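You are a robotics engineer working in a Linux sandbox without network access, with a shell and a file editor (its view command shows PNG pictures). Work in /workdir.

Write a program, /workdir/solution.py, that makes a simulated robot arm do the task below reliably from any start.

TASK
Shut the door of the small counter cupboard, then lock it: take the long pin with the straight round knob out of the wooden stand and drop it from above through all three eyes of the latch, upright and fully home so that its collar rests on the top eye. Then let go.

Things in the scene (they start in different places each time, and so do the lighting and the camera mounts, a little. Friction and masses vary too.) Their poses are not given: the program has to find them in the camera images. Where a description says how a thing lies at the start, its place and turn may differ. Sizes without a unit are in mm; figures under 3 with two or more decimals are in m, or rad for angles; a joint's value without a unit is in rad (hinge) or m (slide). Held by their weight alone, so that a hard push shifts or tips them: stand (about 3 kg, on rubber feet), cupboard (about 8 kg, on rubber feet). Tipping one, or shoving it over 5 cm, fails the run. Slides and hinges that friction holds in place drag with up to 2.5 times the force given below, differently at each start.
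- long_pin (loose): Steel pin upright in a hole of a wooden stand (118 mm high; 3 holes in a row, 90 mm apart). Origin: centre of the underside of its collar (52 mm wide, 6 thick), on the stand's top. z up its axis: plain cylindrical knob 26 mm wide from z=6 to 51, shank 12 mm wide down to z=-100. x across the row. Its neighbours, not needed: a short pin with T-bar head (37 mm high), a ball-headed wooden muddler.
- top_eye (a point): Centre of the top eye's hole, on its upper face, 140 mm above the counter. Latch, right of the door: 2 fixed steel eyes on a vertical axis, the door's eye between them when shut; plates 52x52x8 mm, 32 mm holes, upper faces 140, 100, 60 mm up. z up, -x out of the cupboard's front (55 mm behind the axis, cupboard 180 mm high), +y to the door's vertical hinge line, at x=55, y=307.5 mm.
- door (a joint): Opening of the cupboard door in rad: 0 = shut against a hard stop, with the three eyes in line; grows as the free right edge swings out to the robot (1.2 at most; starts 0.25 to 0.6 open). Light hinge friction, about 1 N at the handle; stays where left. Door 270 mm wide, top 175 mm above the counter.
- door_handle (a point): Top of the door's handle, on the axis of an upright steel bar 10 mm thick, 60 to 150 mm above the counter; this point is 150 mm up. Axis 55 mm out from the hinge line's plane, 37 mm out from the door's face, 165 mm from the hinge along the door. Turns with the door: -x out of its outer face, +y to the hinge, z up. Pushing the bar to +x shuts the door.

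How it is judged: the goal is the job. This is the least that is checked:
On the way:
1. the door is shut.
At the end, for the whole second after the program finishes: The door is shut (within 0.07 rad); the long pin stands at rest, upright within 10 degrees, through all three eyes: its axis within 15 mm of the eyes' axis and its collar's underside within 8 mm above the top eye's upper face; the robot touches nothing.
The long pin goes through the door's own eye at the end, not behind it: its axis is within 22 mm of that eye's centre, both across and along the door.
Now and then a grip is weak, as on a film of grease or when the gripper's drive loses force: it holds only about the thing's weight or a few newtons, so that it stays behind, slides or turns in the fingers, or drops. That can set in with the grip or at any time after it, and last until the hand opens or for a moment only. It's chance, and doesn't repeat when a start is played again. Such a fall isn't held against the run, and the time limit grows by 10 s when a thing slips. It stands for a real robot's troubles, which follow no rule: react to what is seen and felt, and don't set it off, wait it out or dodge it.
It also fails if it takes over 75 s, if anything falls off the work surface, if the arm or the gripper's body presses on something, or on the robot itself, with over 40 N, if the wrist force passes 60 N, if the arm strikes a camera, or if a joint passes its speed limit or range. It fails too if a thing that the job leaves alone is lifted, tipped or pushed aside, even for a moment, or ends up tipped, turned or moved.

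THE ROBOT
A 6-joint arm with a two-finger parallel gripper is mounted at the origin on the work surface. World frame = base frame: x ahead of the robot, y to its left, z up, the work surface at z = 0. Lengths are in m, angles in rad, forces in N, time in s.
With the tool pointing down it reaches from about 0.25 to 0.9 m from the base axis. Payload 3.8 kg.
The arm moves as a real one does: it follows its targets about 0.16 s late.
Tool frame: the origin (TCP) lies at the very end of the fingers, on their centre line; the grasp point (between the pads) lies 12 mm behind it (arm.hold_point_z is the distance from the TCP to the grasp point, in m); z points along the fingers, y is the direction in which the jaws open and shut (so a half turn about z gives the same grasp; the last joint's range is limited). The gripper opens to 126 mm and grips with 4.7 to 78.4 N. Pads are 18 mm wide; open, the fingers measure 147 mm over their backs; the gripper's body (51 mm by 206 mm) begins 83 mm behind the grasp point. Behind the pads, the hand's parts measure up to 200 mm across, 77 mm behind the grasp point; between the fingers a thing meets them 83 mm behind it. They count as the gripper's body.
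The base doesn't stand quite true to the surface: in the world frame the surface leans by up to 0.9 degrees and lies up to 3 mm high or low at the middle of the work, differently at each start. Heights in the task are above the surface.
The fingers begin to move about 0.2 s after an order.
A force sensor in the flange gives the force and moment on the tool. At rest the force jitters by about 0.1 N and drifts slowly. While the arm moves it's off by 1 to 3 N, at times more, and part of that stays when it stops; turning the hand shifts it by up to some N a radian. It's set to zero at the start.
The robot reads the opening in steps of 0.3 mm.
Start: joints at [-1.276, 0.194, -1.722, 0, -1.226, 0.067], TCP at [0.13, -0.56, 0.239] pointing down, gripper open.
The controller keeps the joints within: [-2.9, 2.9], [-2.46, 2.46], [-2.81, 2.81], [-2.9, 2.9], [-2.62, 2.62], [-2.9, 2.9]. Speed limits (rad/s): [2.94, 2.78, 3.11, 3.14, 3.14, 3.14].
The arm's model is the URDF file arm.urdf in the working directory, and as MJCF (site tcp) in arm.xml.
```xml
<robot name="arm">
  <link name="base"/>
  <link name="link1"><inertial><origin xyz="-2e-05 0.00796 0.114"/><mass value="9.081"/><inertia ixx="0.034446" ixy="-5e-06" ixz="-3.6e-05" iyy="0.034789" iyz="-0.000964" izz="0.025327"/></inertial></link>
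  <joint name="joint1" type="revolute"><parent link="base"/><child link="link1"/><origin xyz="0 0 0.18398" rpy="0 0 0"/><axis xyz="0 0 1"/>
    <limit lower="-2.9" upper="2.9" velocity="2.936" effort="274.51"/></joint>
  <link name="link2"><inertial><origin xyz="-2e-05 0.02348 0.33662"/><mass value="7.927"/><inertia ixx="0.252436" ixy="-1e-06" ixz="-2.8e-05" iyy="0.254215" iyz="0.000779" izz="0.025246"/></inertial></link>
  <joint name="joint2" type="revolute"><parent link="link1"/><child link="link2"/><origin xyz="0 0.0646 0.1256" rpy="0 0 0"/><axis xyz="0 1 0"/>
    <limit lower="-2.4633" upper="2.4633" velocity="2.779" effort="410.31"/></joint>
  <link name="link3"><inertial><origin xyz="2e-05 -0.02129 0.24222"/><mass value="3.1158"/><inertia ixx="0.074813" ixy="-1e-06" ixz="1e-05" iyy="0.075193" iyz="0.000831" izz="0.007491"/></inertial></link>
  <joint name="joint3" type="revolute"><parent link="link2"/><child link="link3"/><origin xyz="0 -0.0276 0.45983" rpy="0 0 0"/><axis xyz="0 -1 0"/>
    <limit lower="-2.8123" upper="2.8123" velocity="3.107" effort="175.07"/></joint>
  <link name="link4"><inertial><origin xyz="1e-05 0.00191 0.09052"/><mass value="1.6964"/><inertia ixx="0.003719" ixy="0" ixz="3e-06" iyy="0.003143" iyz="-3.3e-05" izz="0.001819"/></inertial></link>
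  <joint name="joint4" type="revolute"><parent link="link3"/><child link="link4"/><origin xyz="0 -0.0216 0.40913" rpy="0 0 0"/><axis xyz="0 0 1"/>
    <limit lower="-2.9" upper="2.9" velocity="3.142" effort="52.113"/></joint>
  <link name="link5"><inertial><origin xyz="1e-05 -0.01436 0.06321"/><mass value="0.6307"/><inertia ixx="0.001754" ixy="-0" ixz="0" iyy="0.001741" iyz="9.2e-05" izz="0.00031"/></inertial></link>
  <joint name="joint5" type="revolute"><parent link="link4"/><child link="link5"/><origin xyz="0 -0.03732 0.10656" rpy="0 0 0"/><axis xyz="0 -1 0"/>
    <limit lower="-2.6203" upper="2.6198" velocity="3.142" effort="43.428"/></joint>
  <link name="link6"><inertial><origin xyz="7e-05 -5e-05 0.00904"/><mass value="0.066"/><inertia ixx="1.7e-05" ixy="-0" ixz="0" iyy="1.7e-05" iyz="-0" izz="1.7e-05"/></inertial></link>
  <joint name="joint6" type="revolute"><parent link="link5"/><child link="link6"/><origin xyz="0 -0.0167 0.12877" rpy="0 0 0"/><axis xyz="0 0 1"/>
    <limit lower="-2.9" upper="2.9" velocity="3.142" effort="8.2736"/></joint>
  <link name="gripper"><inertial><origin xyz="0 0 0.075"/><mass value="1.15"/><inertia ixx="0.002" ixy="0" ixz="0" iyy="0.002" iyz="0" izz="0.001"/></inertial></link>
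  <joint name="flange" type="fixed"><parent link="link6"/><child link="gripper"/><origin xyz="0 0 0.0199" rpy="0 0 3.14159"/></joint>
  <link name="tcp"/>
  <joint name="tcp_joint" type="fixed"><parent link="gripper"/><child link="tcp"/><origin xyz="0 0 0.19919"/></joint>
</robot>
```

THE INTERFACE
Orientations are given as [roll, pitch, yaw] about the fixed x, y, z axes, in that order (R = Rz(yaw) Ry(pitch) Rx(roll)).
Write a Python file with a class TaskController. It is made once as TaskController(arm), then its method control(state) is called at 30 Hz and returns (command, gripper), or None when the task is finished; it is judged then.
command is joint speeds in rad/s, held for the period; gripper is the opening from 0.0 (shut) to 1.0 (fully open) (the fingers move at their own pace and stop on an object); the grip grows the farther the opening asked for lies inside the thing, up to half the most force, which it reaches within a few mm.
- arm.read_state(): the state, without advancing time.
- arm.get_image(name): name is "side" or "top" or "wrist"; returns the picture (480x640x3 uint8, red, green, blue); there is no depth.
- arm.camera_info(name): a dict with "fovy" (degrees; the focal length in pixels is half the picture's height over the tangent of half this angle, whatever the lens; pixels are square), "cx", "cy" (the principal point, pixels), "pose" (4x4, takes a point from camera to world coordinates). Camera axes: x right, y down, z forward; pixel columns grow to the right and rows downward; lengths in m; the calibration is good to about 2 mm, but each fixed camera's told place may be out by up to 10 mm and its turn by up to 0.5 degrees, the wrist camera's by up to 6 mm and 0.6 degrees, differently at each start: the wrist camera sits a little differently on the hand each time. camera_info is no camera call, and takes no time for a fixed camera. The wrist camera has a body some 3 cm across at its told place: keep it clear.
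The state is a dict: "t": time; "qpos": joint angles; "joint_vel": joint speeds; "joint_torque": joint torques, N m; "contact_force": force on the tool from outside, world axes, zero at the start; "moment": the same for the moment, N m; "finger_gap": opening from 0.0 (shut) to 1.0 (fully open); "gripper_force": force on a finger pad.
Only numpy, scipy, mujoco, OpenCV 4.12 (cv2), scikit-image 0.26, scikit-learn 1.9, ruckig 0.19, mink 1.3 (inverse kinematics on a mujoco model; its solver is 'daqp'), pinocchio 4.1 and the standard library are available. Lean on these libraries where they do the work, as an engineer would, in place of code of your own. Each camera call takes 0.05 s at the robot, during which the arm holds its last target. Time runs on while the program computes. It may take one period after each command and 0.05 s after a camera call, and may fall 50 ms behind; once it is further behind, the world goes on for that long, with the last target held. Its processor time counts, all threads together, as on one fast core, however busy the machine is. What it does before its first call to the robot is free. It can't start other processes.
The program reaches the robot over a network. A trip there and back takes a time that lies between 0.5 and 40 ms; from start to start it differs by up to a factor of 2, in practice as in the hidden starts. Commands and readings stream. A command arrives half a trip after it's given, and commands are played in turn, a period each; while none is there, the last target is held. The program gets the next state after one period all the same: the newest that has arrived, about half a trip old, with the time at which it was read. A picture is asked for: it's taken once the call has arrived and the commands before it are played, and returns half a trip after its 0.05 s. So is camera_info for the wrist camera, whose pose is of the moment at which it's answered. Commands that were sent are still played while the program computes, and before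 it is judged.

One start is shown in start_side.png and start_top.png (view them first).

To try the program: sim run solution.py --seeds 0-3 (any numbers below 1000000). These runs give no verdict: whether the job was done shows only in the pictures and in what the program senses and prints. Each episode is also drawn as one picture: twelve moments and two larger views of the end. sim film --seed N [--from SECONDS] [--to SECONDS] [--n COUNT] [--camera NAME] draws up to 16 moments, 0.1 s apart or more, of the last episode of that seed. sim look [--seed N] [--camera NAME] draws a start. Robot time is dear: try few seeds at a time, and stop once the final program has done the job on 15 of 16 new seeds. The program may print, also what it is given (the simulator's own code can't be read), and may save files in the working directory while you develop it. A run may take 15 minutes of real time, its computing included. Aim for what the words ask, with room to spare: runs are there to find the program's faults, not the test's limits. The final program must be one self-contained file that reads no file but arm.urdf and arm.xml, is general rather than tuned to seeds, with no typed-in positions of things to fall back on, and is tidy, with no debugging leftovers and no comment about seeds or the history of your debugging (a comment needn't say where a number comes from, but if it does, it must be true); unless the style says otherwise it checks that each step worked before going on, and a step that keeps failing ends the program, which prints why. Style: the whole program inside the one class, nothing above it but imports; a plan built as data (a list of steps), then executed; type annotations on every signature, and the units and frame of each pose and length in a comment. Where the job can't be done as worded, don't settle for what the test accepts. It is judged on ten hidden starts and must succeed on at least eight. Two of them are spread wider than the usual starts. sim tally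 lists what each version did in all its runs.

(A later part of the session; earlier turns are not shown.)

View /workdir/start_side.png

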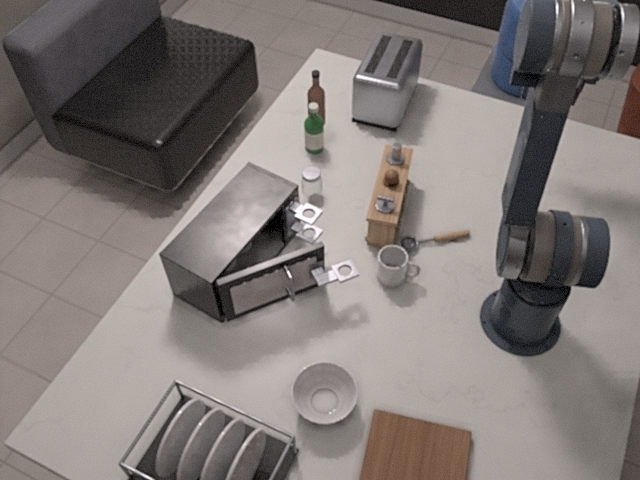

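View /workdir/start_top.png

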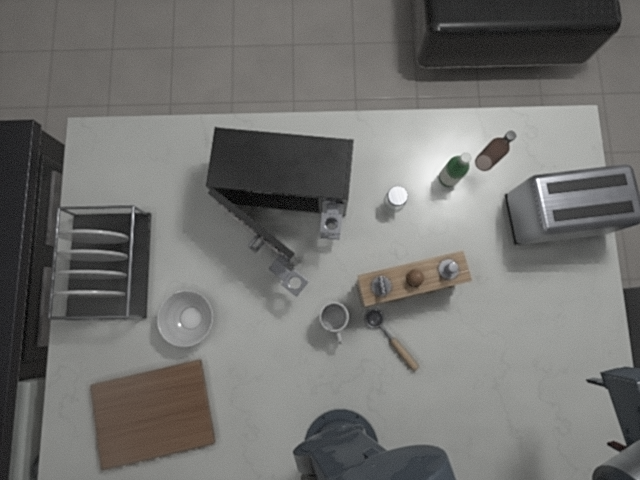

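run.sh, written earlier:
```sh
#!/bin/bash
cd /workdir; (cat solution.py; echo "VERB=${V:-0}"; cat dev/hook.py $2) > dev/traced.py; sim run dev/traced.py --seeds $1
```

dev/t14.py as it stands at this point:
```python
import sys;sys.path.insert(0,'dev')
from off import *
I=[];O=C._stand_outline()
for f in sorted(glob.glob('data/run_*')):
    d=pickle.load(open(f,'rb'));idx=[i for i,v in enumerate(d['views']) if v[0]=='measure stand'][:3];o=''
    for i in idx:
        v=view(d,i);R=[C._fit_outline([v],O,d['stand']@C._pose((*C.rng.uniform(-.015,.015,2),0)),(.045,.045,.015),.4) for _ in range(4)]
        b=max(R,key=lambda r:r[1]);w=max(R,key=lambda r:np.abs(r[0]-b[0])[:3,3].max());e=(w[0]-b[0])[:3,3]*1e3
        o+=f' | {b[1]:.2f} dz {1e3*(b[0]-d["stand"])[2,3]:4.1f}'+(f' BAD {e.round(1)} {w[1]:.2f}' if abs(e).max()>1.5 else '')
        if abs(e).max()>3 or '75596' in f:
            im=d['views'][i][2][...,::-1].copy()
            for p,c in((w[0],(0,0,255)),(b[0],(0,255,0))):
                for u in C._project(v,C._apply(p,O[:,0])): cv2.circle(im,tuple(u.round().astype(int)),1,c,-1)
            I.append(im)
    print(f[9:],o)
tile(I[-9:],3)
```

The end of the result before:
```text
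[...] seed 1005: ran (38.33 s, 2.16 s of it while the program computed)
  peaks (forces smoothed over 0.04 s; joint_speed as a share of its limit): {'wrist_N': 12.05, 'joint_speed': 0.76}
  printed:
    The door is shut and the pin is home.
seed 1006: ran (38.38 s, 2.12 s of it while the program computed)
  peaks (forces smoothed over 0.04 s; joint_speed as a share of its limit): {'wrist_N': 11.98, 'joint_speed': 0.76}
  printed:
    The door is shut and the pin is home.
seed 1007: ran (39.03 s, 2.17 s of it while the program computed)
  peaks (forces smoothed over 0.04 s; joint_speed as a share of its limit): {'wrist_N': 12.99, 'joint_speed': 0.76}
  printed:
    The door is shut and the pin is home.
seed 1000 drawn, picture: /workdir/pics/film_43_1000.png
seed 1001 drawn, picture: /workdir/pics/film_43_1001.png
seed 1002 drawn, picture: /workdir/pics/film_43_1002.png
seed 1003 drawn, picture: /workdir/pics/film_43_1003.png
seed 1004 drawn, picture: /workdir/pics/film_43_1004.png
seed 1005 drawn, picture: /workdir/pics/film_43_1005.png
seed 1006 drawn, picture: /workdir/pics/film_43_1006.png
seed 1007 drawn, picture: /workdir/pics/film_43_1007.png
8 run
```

```bash
cd /workdir; cat > dev/short.py <<'E'

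Traced=TaskController
class TaskController(Traced):
    def _plan(s): return super()._plan()[:2]
E
V=1 dev/run.sh 1002 dev/short.py | cut -c1-130; f=$(ls -t data/run_* | head -1); sed "s#sorted(glob.glob('data/run_\*'))#['$f']#; s/'75596' in f/1/" dev/t14.py > dev/t15.py; python dev/t15.py
```

View /workdir/dev/m.png

```text
seed 1002: ran (7.57 s, 1.11 s of it while the program computed)
  peaks (forces smoothed over 0.04 s; joint_speed as a share of its limit): {'wrist_N': 2.42, 'joint_speed': 0.75}
  printed:
    [0.0] survey
        outline [ 450.497 -412.381  118.   ] -0.298 0.42
    [0.0] measure stand
        outline [ 442.901 -400.74   126.046] -0.292 0.58
        outline [ 440.225 -403.801  127.394] -0.296 0.58
        outline [ 437.655 -406.656  125.217] -0.292 0.54
        pin [ 440.4 -412.7  119.3] [0. 0. 1.] d [ 1.7 -8.  -1.6] [0. 0.] m 0.18 gap 126.0 F 0.0
        pin [ 467.5 -317.7  119.7] [0. 0. 1.] d [-0.2  0.7 -1.2] [0. 0.] m 0.5 gap 126.0 F 0.0
    The door is shut and the pin is home.
    key 2971 mount [-0.08  -4.141  4.823] final pin in latch [   0.       0.    1000.     -94.638 -336.855  -20.311]
seed 1002 drawn, picture: /workdir/pics/film_44_1002.png
1 run
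2971.pkl  | 0.58 dz  5.2 | 0.58 dz  6.5 | 0.54 dz  4.4
```

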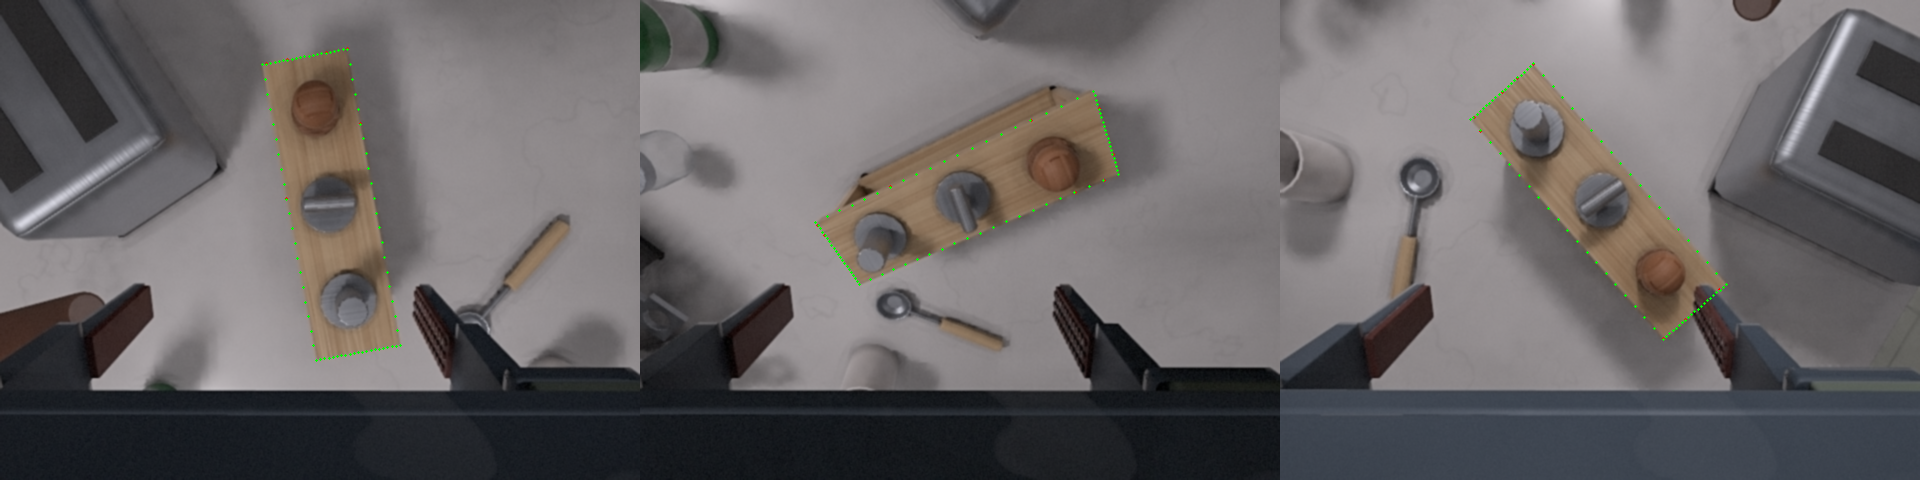

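```bash
cd /workdir; sim run solution.py --seeds 1008-1015 | tee dev/f2.txt | grep -v drawn; python - <<'E'
import re,cv2,numpy as np
F=re.findall(r'picture: (\S+)',open('dev/f1.txt').read()+open('dev/f2.txt').read())
I=[cv2.imread(f)[675:] for f in F];I=[np.hstack([i[40:330,140:440],i[70:360,130:520]]) for i in I];I+=[I[0]*0]*2
cv2.imwrite('dev/m.png',np.vstack([np.hstack(I[i:i+3]) for i in range(0,18,3)]))
E
```

View /workdir/dev/m.png

```text
seed 1008: ran (38.32 s, 2.04 s of it while the program computed)
  peaks (forces smoothed over 0.04 s; joint_speed as a share of its limit): {'wrist_N': 19.71, 'joint_speed': 0.76}
  printed:
    The door is shut and the pin is home.
seed 1009: ran (37.93 s, 2.11 s of it while the program computed)
  peaks (forces smoothed over 0.04 s; joint_speed as a share of its limit): {'wrist_N': 12.32, 'joint_speed': 0.76}
  printed:
    The door is shut and the pin is home.
seed 1010: ran (38.01 s, 2.09 s of it while the program computed)
  peaks (forces smoothed over 0.04 s; joint_speed as a share of its limit): {'wrist_N': 12.89, 'joint_speed': 0.76}
  printed:
    The door is shut and the pin is home.
seed 1011: ran (36.6 s, 2.03 s of it while the program computed)
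  peaks (forces smoothed over 0.04 s; joint_speed as a share of its limit): {'wrist_N': 6.82, 'joint_speed': 0.76}
  printed:
    The door is shut and the pin is home.
seed 1012: ran (47.67 s, 2.4 s of it while the program computed)
  peaks (forces smoothed over 0.04 s; joint_speed as a share of its limit): {'wrist_N': 10.5, 'joint_speed': 0.76}
  printed:
    23.7 s: 'lift pin' failed: the pin stayed behind
    The door is shut and the pin is home.
seed 1013: ran (37.06 s, 1.98 s of it while the program computed)
  peaks (forces smoothed over 0.04 s; joint_speed as a share of its limit): {'wrist_N': 8.22, 'joint_speed': 0.76}
  printed:
    The door is shut and the pin is home.
seed 1014: ran (38.07 s, 2.01 s of it while the program computed)
  peaks (forces smoothed over 0.04 s; joint_speed as a share of its limit): {'wrist_N': 11.1, 'joint_speed': 0.76}
  printed:
    The door is shut and the pin is home.
seed 1015: ran (36.83 s, 2.16 s of it while the program computed)
  peaks (forces smoothed over 0.04 s; joint_speed as a share of its limit): {'wrist_N': 10.38, 'joint_speed': 0.76}
  printed:
    The door is shut and the pin is home.
8 run
```

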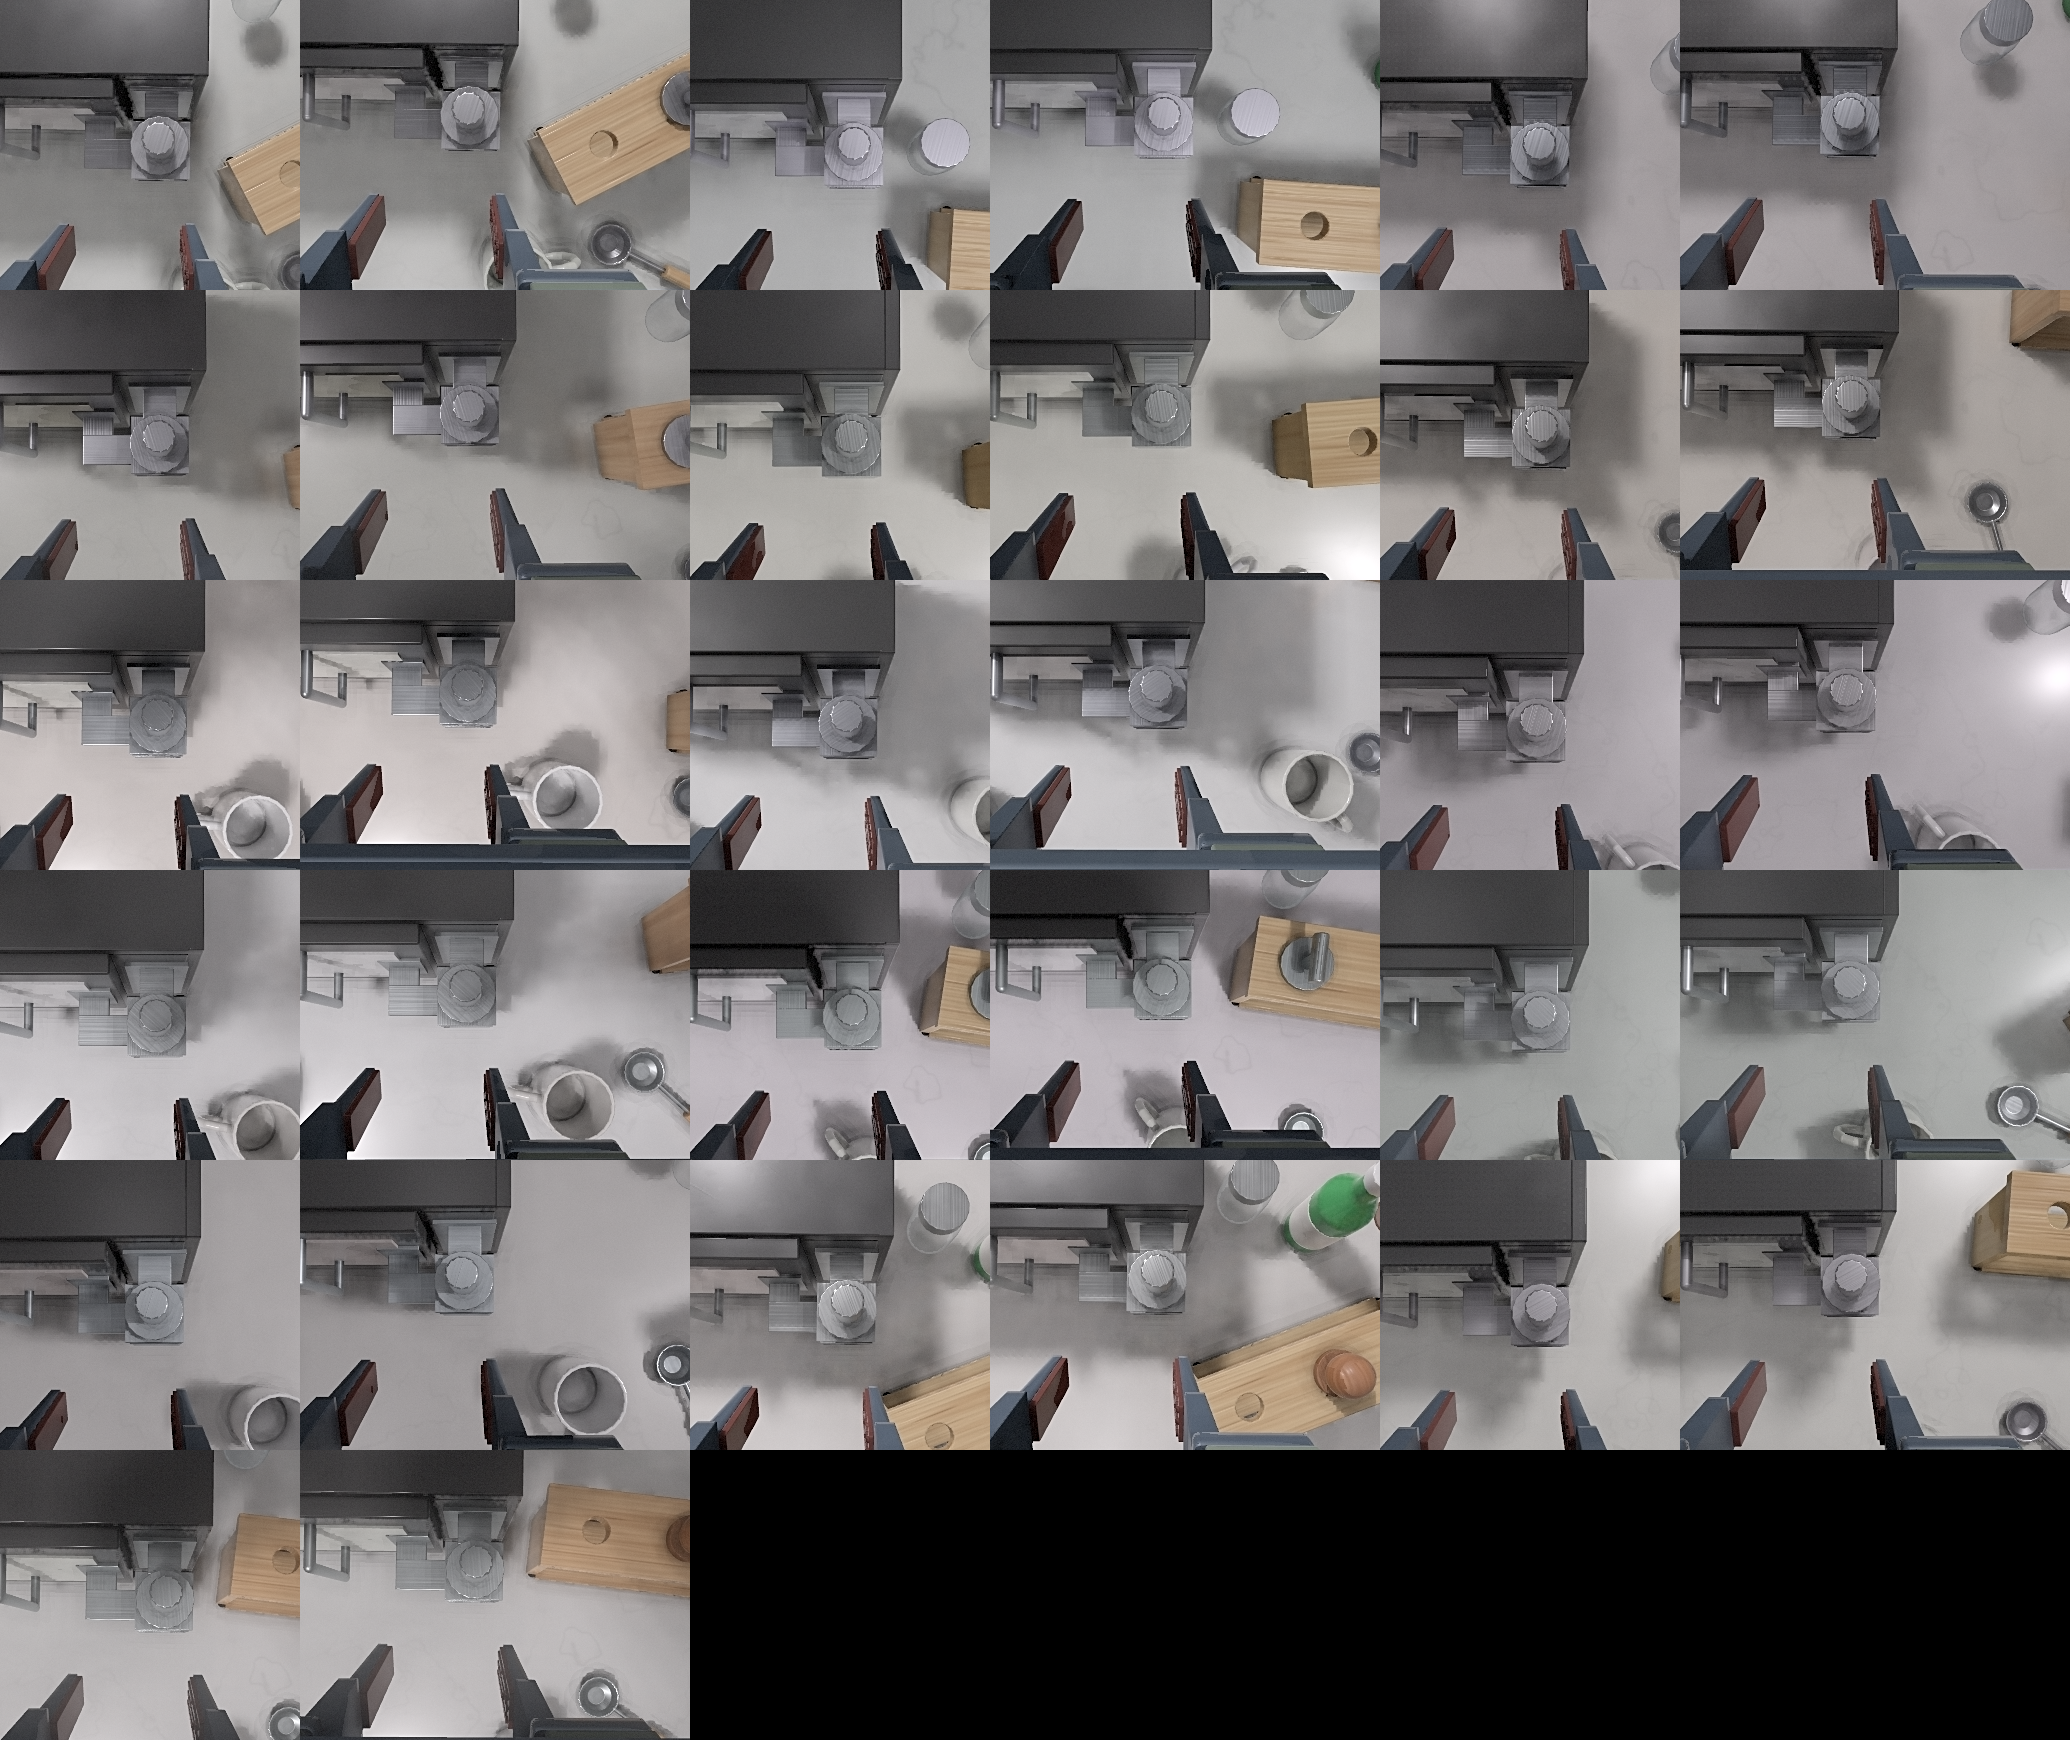

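```bash
cd /workdir; python - <<'E'
import ast,re,cv2,numpy as np
src=open('solution.py').read();t=ast.parse(src)
print({type(n).__name__ for n in t.body[:-1]},type(t.body[-1]).__name__,len(src.splitlines()))
fs=[n for n in ast.walk(t) if isinstance(n,ast.FunctionDef)]
print('unannotated',[f.name for f in fs if not f.returns or any(not a.annotation and a.arg!='self' for a in f.args.args)])
m=[n.name for n in t.body[-1].body if isinstance(n,ast.FunctionDef)];print('dups',{x for x in m if m.count(x)>1})
names=m+[a.asname or a.name for n in t.body[:-1] for a in n.names]+re.findall(r'\b[A-Z][A-Z_]{4,}\b',src)
print('unused',[x for x in names if len(re.findall(r'\b'+x+r'\b',src))<2],'seed' in src.lower())
F=re.findall(r'picture: (\S+)',open('dev/f1.txt').read()+open('dev/f2.txt').read());I=[]
for f in F:
    g=cv2.imread(f,0);a,b=g[:225,:300],g[450:675,900:];I.append(cv2.resize(np.dstack([a,a,b])[10:215,50:250],None,fx=2.2,fy=2.2,interpolation=2))
cv2.imwrite('dev/m.png',np.vstack([np.hstack(I[i:i+4]) for i in range(0,16,4)]))
E
sim tally | tail -30
```

View /workdir/dev/m.png

```text
{'Import', 'ImportFrom'} ClassDef 1099
unannotated []
dups set()
unused ['__init__', 'annotations', 'MORPH_CLOSE', 'INTER_NEAREST', 'BORDER_REPLICATE'] False
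versions 1-1: 1 runs
version 2, dev/survey.py: 4 runs, on seeds 0-3; peak wrist force 2 N, highest fall 0 mm, largest shift of a thing to be left alone 0 mm
version 3, dev/traced.py: 2 runs, on seeds 0-1; peak wrist force 14 N, highest fall 0 mm, largest shift of a thing to be left alone 0 mm
version 4, dev/traced.py: 4 runs, on seeds 2-5; peak wrist force 10 N, highest fall 268 mm, largest shift of a thing to be left alone 35 mm
version 5, dev/traced.py: 8 runs, on seeds 6-13; peak wrist force 16 N, highest fall 0 mm, largest shift of a thing to be left alone 0 mm
version 6, dev/traced.py: 4 runs, on seeds 14-17; peak wrist force 32 N, highest fall 178 mm, largest shift of a thing to be left alone 7 mm
version 7, dev/traced.py: 4 runs, on seeds 15,17-19; peak wrist force 11 N, highest fall 195 mm, largest shift of a thing to be left alone 14 mm
version 8, dev/traced.py: 5 runs, on seeds 105,132,139,142,181; peak wrist force 12 N, highest fall 0 mm, largest shift of a thing to be left alone 0 mm
version 9, dev/traced.py: 1 runs, on seeds 159; peak wrist force 13 N, highest fall 0 mm, largest shift of a thing to be left alone 0 mm
version 10, dev/traced.py: 1 runs, on seeds 19; peak wrist force 10 N, highest fall 151 mm, largest shift of a thing to be left alone 0 mm
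version 11, dev/traced.py: 1 runs, on seeds 116; peak wrist force 16 N, highest fall 0 mm, largest shift of a thing to be left alone 0 mm
version 12, solution.py as it stands: 16 runs, on seeds 1000-1015; peak wrist force 20 N, highest fall 0 mm, largest shift of a thing to be left alone 0 mm
version 13, dev/traced.py: 1 runs, on seeds 1002; peak wrist force 2 N, highest fall 0 mm, largest shift of a thing to be left alone 0 mm
```

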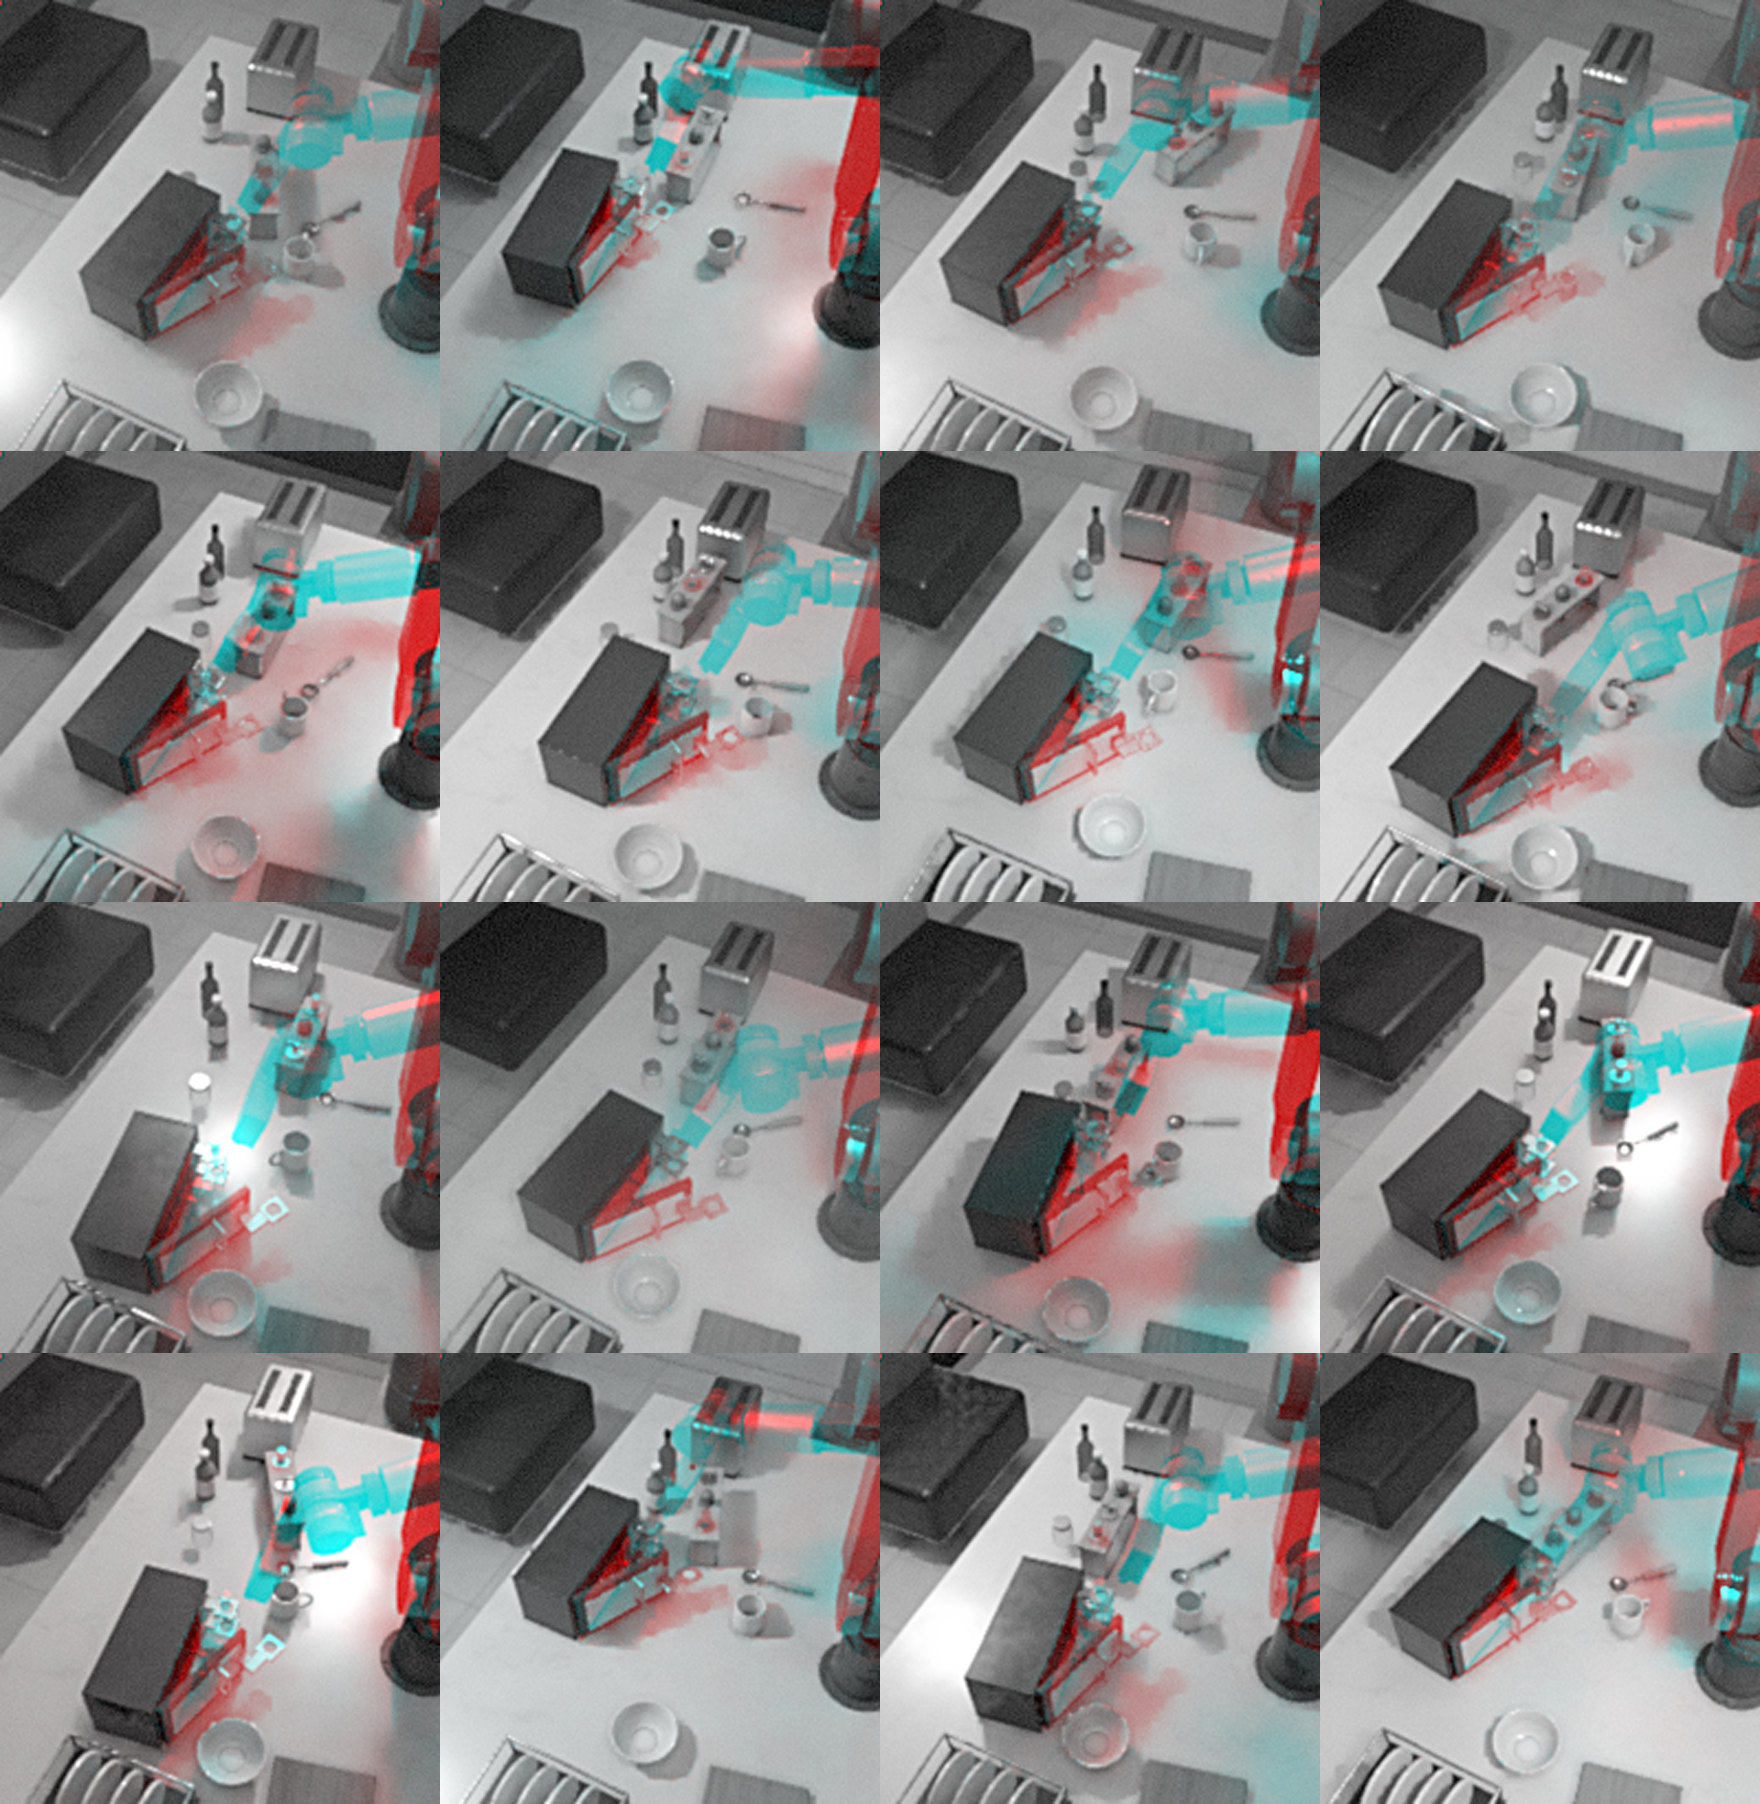

